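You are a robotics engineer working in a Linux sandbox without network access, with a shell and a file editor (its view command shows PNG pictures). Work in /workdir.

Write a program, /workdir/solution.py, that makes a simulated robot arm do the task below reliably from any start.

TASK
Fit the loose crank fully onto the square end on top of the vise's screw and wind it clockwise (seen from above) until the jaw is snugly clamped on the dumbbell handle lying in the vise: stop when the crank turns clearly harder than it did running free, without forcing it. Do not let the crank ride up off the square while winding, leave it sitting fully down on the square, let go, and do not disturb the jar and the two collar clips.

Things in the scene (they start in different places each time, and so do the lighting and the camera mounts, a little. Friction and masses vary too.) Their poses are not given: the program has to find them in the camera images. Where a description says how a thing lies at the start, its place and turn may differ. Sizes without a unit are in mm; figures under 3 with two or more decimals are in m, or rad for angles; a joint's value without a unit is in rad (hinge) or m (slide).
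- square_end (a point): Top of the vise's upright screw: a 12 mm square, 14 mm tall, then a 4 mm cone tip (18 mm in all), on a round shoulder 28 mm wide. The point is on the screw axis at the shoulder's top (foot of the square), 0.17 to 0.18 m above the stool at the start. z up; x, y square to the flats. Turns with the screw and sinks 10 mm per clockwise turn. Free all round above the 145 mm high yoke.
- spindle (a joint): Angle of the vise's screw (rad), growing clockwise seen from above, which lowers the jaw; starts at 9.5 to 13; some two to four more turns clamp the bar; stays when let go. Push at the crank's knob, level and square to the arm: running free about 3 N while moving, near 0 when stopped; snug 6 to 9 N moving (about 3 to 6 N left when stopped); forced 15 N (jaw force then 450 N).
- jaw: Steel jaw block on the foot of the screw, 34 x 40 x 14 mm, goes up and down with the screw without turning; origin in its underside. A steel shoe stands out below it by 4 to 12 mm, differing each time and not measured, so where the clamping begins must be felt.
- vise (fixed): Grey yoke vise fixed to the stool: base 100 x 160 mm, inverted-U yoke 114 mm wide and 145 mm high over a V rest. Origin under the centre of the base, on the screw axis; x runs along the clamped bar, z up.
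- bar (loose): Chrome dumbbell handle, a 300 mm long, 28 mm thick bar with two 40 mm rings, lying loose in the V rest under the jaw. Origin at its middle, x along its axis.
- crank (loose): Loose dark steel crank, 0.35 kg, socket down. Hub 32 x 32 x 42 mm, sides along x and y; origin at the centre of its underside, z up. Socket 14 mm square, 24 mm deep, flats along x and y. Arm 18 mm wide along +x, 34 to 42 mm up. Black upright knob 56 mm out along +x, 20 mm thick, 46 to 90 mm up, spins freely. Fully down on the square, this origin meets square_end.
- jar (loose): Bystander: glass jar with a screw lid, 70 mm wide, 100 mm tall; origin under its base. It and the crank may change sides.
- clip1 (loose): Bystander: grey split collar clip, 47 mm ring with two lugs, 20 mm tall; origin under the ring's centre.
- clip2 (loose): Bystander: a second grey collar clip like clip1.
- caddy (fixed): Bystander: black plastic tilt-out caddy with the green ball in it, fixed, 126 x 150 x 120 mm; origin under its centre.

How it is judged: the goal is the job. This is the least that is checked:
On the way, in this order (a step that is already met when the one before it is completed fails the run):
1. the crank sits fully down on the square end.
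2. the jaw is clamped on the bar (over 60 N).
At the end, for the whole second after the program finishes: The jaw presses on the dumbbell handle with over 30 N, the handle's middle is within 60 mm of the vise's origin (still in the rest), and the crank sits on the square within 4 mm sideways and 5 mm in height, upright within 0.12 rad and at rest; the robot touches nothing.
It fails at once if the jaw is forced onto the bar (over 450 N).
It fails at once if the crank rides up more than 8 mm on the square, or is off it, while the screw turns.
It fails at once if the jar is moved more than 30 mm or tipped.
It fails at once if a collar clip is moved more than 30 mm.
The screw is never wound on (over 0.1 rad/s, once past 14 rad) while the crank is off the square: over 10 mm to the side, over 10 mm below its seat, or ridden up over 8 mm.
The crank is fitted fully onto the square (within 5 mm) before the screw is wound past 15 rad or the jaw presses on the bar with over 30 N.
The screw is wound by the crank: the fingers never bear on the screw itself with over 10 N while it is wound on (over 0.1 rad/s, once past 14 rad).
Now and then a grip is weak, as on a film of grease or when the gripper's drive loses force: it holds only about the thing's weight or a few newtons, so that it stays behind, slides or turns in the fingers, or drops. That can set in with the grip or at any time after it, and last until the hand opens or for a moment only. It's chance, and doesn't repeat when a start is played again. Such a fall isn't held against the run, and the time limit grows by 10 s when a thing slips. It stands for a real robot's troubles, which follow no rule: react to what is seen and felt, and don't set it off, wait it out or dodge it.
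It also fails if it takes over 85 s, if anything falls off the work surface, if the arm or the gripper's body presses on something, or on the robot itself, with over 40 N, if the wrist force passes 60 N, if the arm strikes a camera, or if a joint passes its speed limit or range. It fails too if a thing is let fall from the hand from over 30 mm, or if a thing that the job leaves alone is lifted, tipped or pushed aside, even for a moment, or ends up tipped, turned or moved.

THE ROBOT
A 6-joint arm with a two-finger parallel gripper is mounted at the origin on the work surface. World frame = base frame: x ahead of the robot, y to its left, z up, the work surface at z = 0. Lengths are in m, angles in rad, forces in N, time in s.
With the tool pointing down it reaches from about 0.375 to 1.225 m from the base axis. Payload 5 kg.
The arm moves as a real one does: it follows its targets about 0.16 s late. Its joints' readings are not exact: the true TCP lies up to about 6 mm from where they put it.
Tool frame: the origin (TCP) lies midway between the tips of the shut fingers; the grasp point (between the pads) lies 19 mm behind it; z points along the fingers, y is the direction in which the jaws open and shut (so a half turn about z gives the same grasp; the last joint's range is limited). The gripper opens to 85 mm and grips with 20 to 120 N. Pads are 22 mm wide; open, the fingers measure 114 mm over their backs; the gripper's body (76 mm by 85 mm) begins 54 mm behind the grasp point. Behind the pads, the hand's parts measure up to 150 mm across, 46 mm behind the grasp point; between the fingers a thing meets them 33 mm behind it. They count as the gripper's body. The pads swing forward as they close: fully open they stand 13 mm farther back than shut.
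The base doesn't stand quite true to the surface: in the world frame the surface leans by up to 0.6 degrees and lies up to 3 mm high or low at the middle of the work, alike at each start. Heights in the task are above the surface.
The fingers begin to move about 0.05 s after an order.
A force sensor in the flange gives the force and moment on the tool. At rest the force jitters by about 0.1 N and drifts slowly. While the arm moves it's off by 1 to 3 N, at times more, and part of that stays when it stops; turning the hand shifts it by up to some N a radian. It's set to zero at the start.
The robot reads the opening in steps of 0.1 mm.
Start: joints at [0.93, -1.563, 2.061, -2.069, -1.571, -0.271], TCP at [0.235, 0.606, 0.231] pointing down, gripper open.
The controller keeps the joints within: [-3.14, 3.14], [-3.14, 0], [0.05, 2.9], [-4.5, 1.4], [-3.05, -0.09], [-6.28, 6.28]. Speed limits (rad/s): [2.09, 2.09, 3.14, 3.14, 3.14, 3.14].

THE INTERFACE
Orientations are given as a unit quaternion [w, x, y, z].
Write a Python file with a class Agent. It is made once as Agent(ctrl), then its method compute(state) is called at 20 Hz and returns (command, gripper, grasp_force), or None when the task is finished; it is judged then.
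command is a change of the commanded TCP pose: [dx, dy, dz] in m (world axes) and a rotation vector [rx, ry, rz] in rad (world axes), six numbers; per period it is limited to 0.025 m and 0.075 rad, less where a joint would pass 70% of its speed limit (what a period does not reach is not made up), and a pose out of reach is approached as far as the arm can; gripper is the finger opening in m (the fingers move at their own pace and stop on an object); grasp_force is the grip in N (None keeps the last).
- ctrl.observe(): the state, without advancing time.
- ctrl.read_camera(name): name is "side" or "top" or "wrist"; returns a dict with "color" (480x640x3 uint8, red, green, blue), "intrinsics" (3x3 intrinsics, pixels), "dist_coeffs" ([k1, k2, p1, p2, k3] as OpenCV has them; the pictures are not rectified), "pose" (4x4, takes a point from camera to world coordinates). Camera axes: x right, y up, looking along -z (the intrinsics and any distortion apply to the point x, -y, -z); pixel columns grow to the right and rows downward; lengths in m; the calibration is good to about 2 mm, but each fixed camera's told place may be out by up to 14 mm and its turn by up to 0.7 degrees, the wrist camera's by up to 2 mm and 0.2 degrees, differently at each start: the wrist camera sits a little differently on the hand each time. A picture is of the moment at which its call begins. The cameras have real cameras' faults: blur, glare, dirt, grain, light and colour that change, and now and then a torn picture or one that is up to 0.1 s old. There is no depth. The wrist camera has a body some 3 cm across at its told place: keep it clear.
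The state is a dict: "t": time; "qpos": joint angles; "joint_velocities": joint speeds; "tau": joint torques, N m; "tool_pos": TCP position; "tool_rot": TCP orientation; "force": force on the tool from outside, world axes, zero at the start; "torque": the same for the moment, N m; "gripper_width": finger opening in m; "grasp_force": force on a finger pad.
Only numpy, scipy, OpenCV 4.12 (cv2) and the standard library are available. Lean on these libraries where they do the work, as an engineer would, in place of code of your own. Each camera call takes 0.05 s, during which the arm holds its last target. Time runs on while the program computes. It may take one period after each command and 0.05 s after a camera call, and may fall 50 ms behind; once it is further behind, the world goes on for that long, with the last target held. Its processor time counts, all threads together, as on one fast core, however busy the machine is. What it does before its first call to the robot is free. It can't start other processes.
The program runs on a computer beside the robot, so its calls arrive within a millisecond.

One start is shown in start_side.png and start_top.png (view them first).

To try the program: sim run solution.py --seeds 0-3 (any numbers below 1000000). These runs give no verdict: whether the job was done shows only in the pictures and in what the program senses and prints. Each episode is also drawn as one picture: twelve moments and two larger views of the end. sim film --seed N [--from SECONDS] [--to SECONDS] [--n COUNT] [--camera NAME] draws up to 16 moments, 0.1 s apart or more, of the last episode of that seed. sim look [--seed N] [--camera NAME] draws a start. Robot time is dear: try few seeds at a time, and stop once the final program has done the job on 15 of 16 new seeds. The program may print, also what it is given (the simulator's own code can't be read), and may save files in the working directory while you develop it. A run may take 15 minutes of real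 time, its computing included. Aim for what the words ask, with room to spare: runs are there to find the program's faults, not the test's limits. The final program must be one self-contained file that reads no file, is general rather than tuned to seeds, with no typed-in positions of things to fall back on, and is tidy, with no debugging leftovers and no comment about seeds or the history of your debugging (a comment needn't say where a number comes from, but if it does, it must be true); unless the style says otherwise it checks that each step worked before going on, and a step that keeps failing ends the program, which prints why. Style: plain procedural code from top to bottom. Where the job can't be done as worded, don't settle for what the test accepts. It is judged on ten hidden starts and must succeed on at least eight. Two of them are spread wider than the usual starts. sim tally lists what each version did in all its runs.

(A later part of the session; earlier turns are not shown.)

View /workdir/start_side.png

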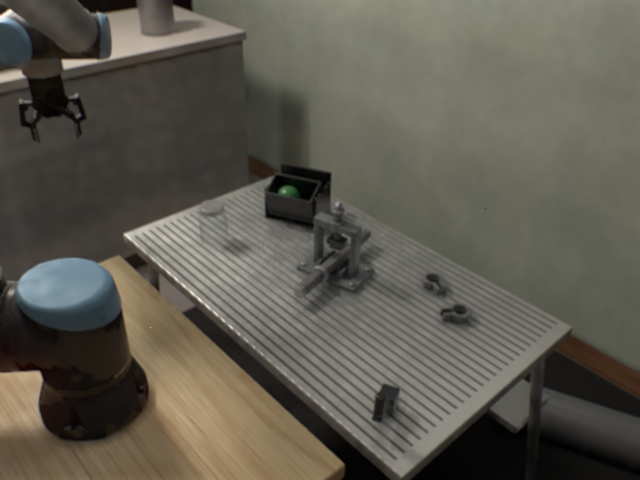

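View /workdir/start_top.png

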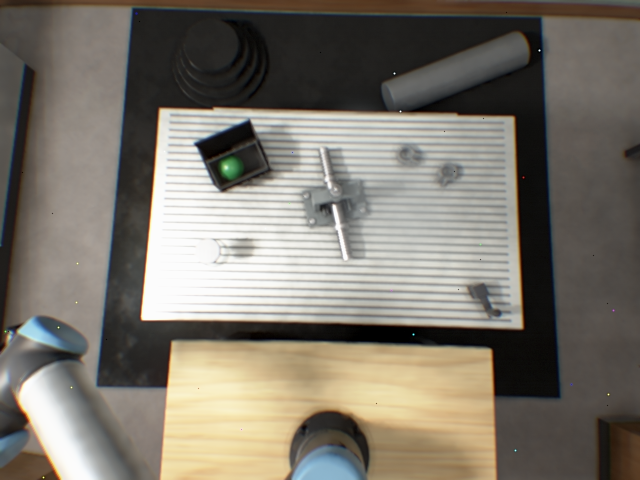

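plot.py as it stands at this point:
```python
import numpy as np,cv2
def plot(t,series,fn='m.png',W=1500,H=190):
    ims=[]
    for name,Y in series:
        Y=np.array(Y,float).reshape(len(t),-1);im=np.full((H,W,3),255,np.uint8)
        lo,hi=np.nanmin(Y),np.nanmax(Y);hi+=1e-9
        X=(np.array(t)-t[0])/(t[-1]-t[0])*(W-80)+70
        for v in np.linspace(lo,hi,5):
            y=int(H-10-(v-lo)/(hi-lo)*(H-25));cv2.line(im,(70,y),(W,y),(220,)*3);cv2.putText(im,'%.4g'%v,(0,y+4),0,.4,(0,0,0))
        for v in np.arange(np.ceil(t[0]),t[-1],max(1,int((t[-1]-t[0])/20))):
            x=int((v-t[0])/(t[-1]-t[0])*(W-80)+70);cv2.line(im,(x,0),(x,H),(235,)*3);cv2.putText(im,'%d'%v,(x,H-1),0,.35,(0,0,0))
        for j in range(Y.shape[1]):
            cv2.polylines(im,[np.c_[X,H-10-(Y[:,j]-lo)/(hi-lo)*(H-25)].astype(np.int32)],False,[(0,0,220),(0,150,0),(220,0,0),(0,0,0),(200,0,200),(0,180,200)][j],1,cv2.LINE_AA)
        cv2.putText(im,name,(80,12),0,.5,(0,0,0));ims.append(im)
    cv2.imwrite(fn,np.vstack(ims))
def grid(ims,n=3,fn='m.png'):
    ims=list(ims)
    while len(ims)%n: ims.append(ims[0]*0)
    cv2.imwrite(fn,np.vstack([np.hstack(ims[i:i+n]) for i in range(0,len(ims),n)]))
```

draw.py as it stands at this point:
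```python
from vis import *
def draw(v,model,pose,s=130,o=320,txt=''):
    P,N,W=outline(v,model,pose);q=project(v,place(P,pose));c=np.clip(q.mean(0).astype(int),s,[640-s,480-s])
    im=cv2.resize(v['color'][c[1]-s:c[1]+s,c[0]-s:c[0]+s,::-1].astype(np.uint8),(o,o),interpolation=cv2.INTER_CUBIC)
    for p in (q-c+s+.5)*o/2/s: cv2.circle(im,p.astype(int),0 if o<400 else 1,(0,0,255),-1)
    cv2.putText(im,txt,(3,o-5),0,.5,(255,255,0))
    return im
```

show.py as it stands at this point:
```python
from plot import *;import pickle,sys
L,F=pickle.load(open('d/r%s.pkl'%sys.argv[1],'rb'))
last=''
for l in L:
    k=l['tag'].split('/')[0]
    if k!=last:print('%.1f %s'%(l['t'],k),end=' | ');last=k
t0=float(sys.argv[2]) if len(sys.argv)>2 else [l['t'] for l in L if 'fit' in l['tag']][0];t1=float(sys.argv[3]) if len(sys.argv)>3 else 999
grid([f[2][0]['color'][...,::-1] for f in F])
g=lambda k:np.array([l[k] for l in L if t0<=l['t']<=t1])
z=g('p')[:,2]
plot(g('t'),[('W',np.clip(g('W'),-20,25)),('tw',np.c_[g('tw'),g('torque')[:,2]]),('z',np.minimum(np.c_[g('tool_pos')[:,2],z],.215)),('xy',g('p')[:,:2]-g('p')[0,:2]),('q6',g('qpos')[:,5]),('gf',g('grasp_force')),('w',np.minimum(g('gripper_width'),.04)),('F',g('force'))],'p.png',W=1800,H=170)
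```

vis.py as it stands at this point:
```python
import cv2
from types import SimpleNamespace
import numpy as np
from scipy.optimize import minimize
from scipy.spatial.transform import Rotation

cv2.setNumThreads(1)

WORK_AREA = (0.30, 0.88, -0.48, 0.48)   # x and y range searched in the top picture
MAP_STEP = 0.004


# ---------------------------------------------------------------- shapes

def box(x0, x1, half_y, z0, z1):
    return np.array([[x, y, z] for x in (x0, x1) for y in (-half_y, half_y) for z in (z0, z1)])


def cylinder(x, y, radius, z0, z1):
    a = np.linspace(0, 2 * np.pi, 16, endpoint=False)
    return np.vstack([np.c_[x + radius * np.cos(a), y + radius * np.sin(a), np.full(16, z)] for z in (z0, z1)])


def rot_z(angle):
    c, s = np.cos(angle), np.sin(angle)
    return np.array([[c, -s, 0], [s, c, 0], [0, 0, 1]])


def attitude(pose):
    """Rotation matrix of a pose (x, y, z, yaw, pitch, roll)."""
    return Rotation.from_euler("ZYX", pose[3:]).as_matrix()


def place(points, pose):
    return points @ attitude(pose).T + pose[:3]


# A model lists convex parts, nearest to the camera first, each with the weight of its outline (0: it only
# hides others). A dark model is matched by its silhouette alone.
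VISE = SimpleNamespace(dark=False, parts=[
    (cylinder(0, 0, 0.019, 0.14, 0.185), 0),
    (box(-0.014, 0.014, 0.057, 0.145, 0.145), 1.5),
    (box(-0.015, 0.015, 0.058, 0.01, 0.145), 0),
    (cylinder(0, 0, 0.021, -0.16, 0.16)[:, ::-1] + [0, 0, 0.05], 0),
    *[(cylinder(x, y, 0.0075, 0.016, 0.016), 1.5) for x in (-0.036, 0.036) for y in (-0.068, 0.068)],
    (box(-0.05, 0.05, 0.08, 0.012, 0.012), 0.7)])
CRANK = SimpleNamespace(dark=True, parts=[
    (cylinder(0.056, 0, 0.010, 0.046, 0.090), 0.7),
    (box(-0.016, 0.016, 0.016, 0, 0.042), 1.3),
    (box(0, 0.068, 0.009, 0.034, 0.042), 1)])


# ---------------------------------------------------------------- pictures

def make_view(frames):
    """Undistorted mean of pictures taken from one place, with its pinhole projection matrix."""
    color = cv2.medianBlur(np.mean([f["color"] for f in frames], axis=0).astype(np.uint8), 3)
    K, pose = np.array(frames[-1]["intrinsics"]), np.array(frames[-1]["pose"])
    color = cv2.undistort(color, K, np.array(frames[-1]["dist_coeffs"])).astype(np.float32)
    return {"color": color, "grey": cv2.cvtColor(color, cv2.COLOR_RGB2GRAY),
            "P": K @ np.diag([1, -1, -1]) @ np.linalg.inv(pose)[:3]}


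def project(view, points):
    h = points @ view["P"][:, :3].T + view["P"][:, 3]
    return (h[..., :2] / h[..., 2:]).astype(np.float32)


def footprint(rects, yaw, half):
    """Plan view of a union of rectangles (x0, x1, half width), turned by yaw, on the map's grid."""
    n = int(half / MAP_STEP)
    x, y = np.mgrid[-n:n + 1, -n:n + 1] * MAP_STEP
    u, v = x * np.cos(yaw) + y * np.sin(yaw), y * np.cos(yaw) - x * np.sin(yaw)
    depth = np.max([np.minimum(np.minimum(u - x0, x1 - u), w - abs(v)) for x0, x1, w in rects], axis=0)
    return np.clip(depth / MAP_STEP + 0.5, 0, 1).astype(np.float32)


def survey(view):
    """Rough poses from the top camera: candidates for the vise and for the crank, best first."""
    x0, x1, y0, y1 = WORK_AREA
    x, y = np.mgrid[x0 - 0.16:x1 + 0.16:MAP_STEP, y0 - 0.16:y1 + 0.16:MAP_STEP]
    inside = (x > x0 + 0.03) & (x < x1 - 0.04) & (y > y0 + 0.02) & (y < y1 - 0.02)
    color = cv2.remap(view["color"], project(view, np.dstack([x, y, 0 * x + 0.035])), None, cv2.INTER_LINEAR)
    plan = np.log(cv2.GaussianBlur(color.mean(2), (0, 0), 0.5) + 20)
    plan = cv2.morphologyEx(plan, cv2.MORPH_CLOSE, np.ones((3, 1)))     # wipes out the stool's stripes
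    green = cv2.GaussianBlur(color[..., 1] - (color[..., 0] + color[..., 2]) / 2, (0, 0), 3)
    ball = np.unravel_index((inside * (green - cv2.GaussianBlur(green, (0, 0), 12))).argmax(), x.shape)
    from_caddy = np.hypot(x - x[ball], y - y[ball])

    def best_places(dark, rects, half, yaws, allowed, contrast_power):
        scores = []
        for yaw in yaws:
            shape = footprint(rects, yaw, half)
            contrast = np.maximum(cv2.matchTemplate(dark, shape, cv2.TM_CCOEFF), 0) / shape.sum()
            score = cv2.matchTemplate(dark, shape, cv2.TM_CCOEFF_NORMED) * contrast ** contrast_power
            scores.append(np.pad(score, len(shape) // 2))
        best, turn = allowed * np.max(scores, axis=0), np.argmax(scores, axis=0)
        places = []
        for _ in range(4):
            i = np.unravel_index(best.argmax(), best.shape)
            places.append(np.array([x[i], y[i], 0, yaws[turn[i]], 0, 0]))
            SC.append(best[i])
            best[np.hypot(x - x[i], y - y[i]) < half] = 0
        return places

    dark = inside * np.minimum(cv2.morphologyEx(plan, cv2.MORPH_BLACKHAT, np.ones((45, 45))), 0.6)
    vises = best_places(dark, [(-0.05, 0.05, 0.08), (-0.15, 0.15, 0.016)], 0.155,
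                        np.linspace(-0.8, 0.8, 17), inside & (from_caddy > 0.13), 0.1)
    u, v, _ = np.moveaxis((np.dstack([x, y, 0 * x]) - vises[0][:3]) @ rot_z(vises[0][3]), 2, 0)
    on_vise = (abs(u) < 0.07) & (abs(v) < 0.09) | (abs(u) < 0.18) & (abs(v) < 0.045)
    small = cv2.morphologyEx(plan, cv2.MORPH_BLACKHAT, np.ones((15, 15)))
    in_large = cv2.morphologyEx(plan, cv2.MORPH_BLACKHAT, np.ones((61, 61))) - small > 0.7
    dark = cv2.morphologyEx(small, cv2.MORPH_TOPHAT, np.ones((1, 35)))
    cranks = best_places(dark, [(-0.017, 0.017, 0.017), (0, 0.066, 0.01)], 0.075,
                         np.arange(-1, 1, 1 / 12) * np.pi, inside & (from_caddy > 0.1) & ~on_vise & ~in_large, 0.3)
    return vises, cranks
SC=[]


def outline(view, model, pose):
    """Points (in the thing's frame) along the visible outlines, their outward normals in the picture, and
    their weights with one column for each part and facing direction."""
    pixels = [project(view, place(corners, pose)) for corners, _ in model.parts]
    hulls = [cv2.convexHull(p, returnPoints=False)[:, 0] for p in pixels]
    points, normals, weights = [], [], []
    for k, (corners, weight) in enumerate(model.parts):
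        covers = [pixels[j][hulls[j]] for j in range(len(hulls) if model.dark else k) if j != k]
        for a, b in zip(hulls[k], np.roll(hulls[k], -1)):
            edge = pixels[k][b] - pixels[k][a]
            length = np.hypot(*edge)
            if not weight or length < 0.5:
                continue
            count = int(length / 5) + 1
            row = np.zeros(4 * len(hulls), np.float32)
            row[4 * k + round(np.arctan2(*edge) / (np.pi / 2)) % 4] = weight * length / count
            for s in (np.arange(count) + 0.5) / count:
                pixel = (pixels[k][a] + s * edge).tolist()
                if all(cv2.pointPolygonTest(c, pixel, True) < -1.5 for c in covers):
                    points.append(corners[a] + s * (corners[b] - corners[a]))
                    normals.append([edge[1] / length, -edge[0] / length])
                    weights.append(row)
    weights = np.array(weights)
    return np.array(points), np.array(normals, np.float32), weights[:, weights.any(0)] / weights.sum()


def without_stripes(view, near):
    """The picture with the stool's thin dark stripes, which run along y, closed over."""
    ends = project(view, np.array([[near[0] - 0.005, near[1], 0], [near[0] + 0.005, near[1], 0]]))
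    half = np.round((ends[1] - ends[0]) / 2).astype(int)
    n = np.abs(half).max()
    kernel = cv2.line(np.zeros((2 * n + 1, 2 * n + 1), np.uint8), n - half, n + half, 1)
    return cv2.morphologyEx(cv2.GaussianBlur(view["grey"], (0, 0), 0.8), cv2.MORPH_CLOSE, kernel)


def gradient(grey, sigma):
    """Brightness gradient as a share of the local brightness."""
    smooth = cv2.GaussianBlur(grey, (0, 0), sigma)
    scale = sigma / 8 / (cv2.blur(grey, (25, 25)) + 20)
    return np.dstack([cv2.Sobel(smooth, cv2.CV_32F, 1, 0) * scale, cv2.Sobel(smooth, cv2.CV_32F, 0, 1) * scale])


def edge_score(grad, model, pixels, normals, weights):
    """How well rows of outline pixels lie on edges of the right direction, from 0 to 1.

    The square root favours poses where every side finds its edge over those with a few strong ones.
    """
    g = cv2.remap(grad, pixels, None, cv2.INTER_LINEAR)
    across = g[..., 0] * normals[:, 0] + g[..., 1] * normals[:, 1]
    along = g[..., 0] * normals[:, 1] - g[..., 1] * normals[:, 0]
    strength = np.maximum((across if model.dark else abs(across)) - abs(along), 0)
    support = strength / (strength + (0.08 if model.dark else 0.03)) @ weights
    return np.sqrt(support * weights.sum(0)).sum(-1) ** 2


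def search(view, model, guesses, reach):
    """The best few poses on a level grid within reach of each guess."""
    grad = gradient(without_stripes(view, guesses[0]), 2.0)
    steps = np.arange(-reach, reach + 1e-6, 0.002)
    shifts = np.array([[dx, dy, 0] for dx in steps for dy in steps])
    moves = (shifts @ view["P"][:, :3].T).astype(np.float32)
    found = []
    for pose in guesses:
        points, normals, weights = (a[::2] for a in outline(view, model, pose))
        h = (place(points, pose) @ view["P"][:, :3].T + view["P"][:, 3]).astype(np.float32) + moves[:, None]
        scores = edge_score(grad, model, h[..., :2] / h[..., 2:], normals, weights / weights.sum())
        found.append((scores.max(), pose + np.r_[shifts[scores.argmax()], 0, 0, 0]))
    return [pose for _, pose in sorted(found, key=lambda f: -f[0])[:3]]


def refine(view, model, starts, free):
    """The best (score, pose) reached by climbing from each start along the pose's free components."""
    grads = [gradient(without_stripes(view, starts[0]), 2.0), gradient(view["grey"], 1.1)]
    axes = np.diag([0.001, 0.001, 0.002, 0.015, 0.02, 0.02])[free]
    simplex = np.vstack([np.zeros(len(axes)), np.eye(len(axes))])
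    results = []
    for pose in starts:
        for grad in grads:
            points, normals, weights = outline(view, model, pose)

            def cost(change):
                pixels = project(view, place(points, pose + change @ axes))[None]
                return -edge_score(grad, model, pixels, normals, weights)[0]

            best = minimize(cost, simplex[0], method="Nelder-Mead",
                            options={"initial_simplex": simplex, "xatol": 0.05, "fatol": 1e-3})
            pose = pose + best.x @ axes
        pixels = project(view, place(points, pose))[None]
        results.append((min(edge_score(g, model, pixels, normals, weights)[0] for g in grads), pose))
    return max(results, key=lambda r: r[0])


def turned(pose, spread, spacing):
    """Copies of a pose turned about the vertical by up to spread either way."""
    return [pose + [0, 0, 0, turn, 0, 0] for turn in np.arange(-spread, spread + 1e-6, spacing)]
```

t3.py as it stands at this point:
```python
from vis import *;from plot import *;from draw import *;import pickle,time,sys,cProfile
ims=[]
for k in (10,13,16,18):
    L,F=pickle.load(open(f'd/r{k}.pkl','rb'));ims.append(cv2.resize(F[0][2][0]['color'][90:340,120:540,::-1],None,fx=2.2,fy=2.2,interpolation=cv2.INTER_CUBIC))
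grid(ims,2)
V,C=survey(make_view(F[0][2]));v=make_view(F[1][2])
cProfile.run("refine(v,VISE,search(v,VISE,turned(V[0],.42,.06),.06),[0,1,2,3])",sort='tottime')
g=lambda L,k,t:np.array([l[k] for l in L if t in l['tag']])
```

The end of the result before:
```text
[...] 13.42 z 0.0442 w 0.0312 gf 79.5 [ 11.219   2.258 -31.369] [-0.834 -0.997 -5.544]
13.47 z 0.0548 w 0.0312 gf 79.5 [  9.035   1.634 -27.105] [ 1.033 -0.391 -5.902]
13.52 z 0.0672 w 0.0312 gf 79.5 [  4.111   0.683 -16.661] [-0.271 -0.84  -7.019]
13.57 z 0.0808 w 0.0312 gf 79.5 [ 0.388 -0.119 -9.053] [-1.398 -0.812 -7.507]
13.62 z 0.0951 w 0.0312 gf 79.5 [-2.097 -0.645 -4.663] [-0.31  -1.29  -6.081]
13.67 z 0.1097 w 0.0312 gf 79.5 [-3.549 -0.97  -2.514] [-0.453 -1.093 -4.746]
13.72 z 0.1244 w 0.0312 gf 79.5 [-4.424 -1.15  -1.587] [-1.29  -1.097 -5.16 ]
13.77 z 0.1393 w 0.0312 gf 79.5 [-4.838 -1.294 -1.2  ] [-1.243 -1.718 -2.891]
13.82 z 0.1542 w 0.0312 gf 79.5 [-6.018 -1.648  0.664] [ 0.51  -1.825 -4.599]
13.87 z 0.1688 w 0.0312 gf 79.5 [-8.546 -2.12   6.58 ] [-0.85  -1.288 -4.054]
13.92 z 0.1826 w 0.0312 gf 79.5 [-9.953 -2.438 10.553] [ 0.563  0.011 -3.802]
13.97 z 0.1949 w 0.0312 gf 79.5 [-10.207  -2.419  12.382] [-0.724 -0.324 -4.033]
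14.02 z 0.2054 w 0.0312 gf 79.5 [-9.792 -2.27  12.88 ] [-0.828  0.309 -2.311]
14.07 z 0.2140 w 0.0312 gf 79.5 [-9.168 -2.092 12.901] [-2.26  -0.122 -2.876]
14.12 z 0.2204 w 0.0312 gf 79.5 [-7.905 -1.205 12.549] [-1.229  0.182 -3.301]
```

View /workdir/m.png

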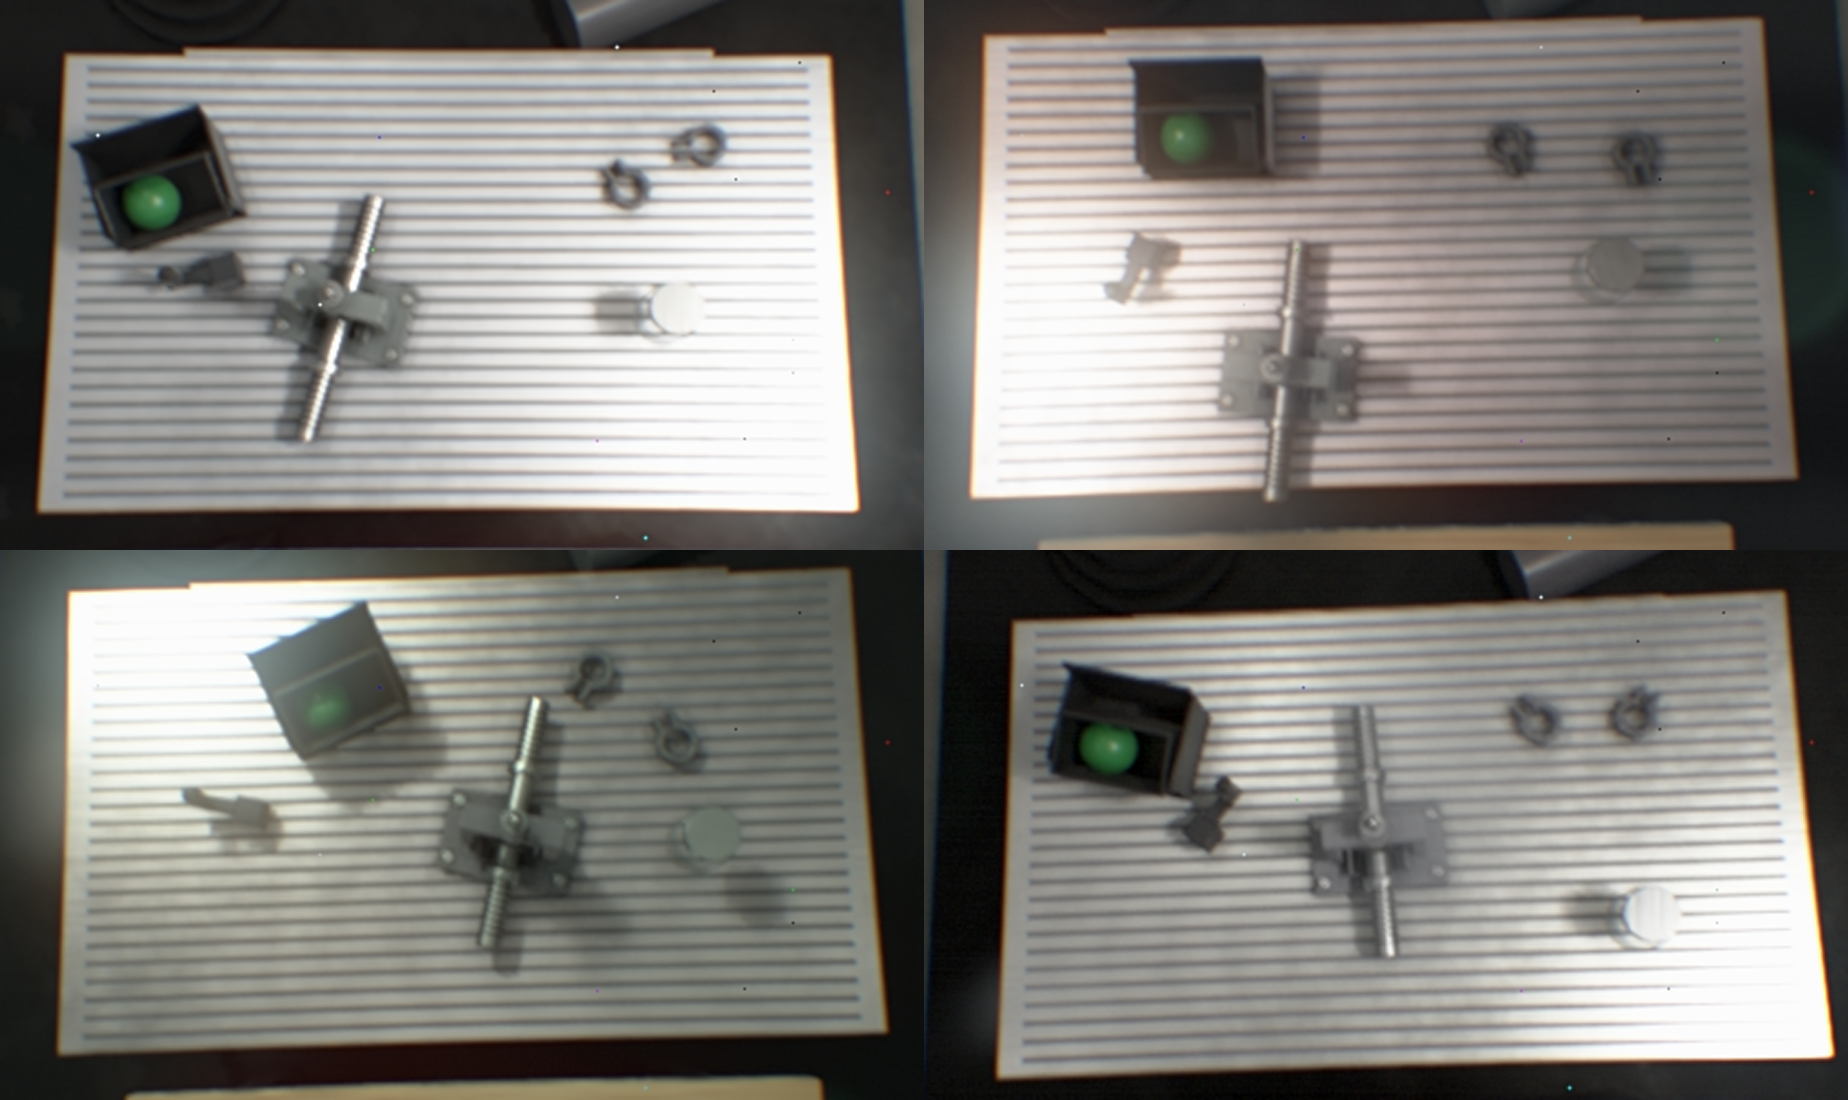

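```bash
cd /workdir; python3 - <<'E'
s=open('vis.py').read()
s=s.replace('''def search(view, model, guesses, reach):
    """The best few poses on a level grid within reach of each guess."""
    grad = gradient(without_stripes(view, guesses[0]), 2.0)
    steps = np.arange(-reach, reach + 1e-6, 0.002)
    shifts = np.array([[dx, dy, 0] for dx in steps for dy in steps])
''','''def grid(reach, first=(1, 0, 0), second=(0, 1, 0)):
    """Shifts 2 mm apart in the plane of two directions."""
    steps = np.arange(-reach, reach + 1e-6, 0.002)
    return np.dstack(np.meshgrid(steps, steps)).reshape(-1, 2) @ np.array([first, second])


def search(view, model, guesses, shifts):
    """The best few poses among all the shifts of all the guesses."""
    grad = gradient(without_stripes(view, guesses[0]), 2.0)
''')
s=s.replace('''    (box(0, 0.068, 0.009, 0.034, 0.042), 1)])
''','''    (box(0, 0.068, 0.009, 0.034, 0.042), 1)])
CRANK_CLOSE = SimpleNamespace(dark=False, parts=[
    (cylinder(0.056, 0, 0.010, 0.046, 0.088), 0.7),
    (box(0.016, 0.068, 0.009, 0.042, 0.042), 1),
    (box(-0.016, 0.016, 0.016, 0.042, 0.042), 1.3),
    (box(-0.016, 0.016, 0.016, 0, 0.04), 1)])
''')
open('vis.py','w').write(s)
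E
cat > t4.py <<'E'
from vis import *;from plot import grid as G;from draw import *;import pickle,time,sys
np.set_printoptions(precision=4,suppress=True,linewidth=150)
ims=[]
for k,side in [(0,np.pi),(1,np.pi),(2,None),(3,None),(4,0),(5,None)]:
    L,F=pickle.load(open(f'd/r{k}.pkl','rb'))
    for f in F:
        st=f[3]
        if not .03<st['gripper_width']<.033: continue
        v=make_view(f[2]);out=[]
        for M in (CRANK,CRANK_CLOSE):
          best=[]
          for sd in ([side] if side is not None else [0,np.pi]):
            yaw=st['qpos'][0]-st['qpos'][5]+sd;nom=np.r_[st['tool_pos']-[0,0,.01],yaw,0,0]
            gs=[]
            for p in np.arange(-.3,.61,.1):
                g=nom+[0,0,0,0,p,0];g[:3]+=[0,0,.025]-attitude(g)@[0,0,.025];gs.append(g)
            t=time.time();a=refine(v,M,search(v,M,gs,grid(.02,rot_z(yaw)[:,0],(0,0,1))),[0,1,2,4]);t=time.time()-t
            b=refine(v,M,[nom],[0,1,2]);best.append((a[0],a,b,nom,sd))
          _,a,b,nom,sd=max(best,key=lambda x:x[2][0]);R=rot_z(-nom[3])
          print(k,M.dark,sd,'%.2f'%a[0],R@(a[1]-nom)[:3]*1000,a[1][4].round(2),'| %.2f'%b[0],R@(b[1]-nom)[:3]*1000,round(t,2))
        ims.append(draw(v,M,a[1],170,380,str(k)))
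G(ims,5)
E
export OMP_NUM_THREADS=1; python3 t4.py
```

View /workdir/m.png

```text
0 True 3.141592653589793 0.09 [-11.2149  -1.8652   6.7486] 0.46 | 0.09 [ 1.5465 -1.9286 -0.5174] 0.07
0 False 3.141592653589793 0.18 [-25.2534  -0.2173  -3.2028] 0.63 | 0.18 [ 1.4431 -1.1431 -0.8368] 0.07
1 True 3.141592653589793 0.13 [-15.2672  -3.303    0.8157] 0.66 | 0.09 [-0.6494 -1.6674 -6.9458] 0.08
1 False 3.141592653589793 0.22 [-20.6167  -1.6513   7.5832] 0.68 | 0.17 [-3.5251 -2.069  -2.2843] 0.08
2 True 0 0.20 [2.823  2.8331 5.7472] 0.03 | 0.22 [0.9109 3.0639 2.7389] 0.07
2 False 0 0.26 [-12.9629  -0.4874 -16.4208] -0.19 | 0.34 [1.5939 3.135  2.7804] 0.08
2 True 0 0.12 [18.7931 -0.2829 14.1285] -0.2 | 0.17 [1.1969 3.3091 2.7778] 0.07
2 False 0 0.22 [12.0006  0.2491 11.8114] -0.09 | 0.35 [1.9531 2.8709 3.3378] 0.07
2 True 0 0.11 [19.6808 -0.7508 14.1202] -0.21 | 0.16 [0.917  3.747  2.2572] 0.07
2 False 0 0.26 [14.5039  2.6289 11.9302] -0.2 | 0.33 [1.9702 2.1882 3.1066] 0.08
3 True 0 0.29 [-0.0724  2.1691  4.0107] 0.01 | 0.29 [0.3862 2.1678 3.6574] 0.07
3 False 0 0.27 [-4.1946 -0.7308 -4.71  ] -0.18 | 0.39 [0.8841 2.2667 4.8281] 0.08
3 True 0 0.12 [ 14.2766   1.8729 -26.9083] -0.14 | 0.18 [0.093  2.4382 4.0806] 0.07
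3 False 0 0.44 [-3.1882  1.8119  1.4161] 0.01 | 0.49 [0.6789 2.3181 5.1364] 0.07
3 True 0 0.25 [-0.5049  2.1959  3.9265] 0.01 | 0.24 [-0.0966  2.1304  3.7728] 0.07
3 False 0 0.37 [-1.5668  2.0501  0.7422] 0.01 | 0.38 [0.7164 2.2822 4.5156] 0.08
4 True 0 0.35 [6.3355 0.226  0.7206] 0.02 | 0.30 [7.3487 0.3306 0.9617] 0.07
4 False 0 0.45 [7.7231 0.245  1.3963] -0.0 | 0.45 [7.628  0.2622 1.3375] 0.08
4 True 0 0.32 [6.3599 0.3874 0.2502] 0.02 | 0.11 [-1.0962  2.0478  8.8794] 0.06
4 False 0 0.40 [7.3156 0.24   0.6252] 0.0 | 0.21 [-1.1065  0.9758 -2.9418] 0.07
4 True 0 0.33 [6.2237 0.2048 0.1092] 0.02 | 0.11 [ -3.0847   2.5024 -11.6313] 0.06
4 False 0 0.42 [7.0447 0.0331 0.8448] 0.01 | 0.20 [-2.6746  0.7938 -4.9256] 0.07
5 True 0 0.29 [-0.931   1.5241 -3.1199] 0.01 | 0.27 [-0.1943  1.3525 -2.9355] 0.08
5 False 0 0.36 [-0.0127  1.4085 -1.9386] 0.01 | 0.36 [ 0.8347  1.5177 -1.8205] 0.08
5 True 0 0.23 [-1.1763  1.5853 -2.8674] 0.02 | 0.23 [ 0.2862  0.8234 -1.9907] 0.07
5 False 0 0.33 [6.1549 1.7045 1.6141] -0.09 | 0.26 [0.6014 1.2669 3.0915] 0.07
5 True 0 0.25 [-0.5356  1.301  -2.3517] 0.01 | 0.24 [-0.2158  1.3816 -2.9997] 0.07
5 False 0 0.37 [ 0.2267  1.5374 -1.1778] 0.01 | 0.37 [ 0.7909  1.433  -0.6827] 0.08
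```

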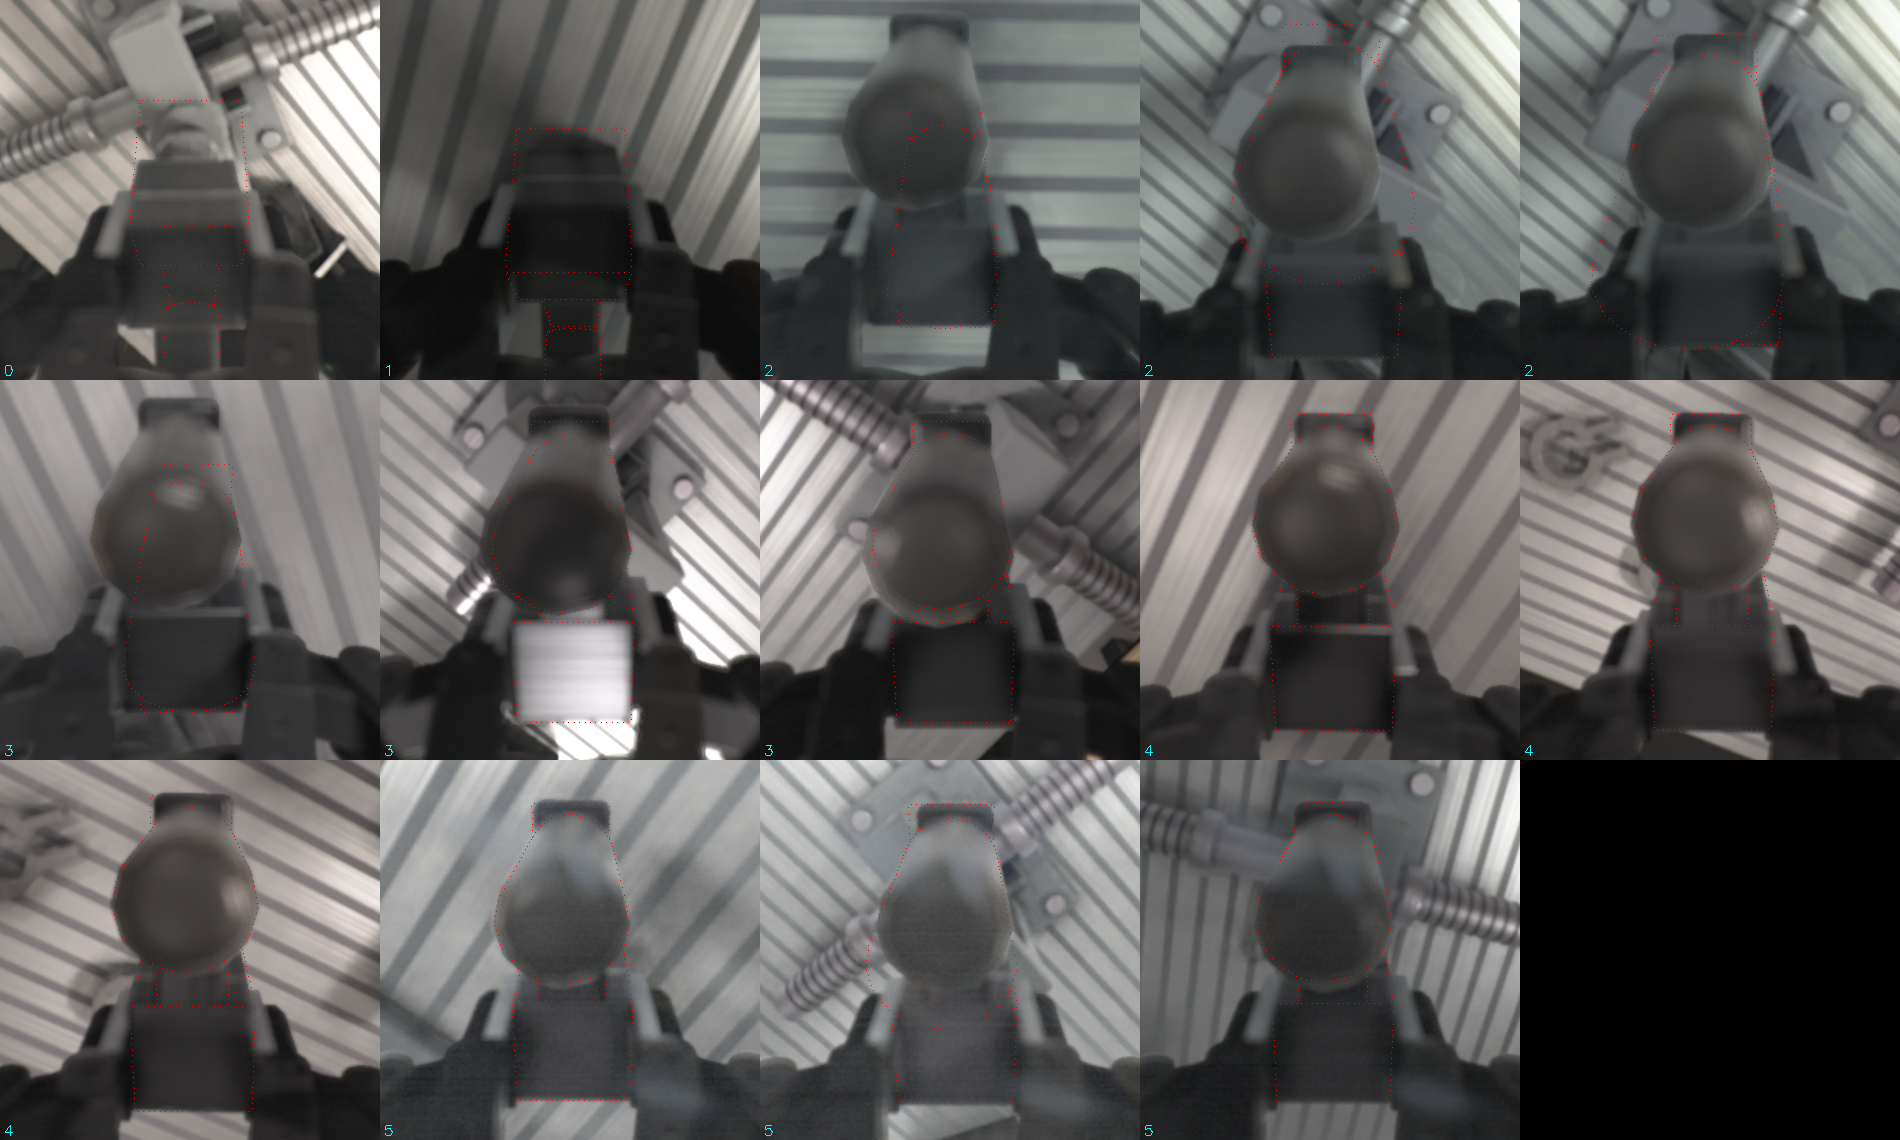

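```bash
cd /workdir; python3 - <<'E'
import pickle,numpy as np
np.set_printoptions(precision=4,suppress=True,linewidth=150)
for k in (2,3,4,5):
  L,F=pickle.load(open(f'/workdir/d/r{k}.pkl','rb'))
  i=[n for n,l in enumerate(L) if l['op']==0][0];m=lambda key,a,b:np.mean([l[key] for l in L[i+a:i+b]],0)
  dF=m('force',15,25)-m('force',-5,2);dT=m('torque',15,25)-m('torque',-5,2);print(dF,dT,np.hypot(*dT[:2])/3.43)
E
python3 show.py 2
```

View /workdir/p.png

```text
[-0.2092  0.0501 -4.5881] [-0.008  -0.0429  0.0017] 0.012726656215236111
[ 0.2565  0.0012 -3.6863] [-0.0212 -0.0048  0.0027] 0.006329662604170763
[-0.6671  0.0181 -3.3153] [-0.018  -0.0029 -0.0174] 0.00530514189004415
[ 0.5091 -0.1271 -3.9186] [-0.0215 -0.0036 -0.0012] 0.00634470831716842
0.0 find_vise | 5.5 find_crank | 8.9 grasp | 10.9 move | 11.7 glide | 13.8 move | 14.6 fit | 18.0 wind | 26.6 release | 27.6 move | 34.9 grasp | 36.6 wind | 48.0 release | 49.0 move | 49.7  |
```

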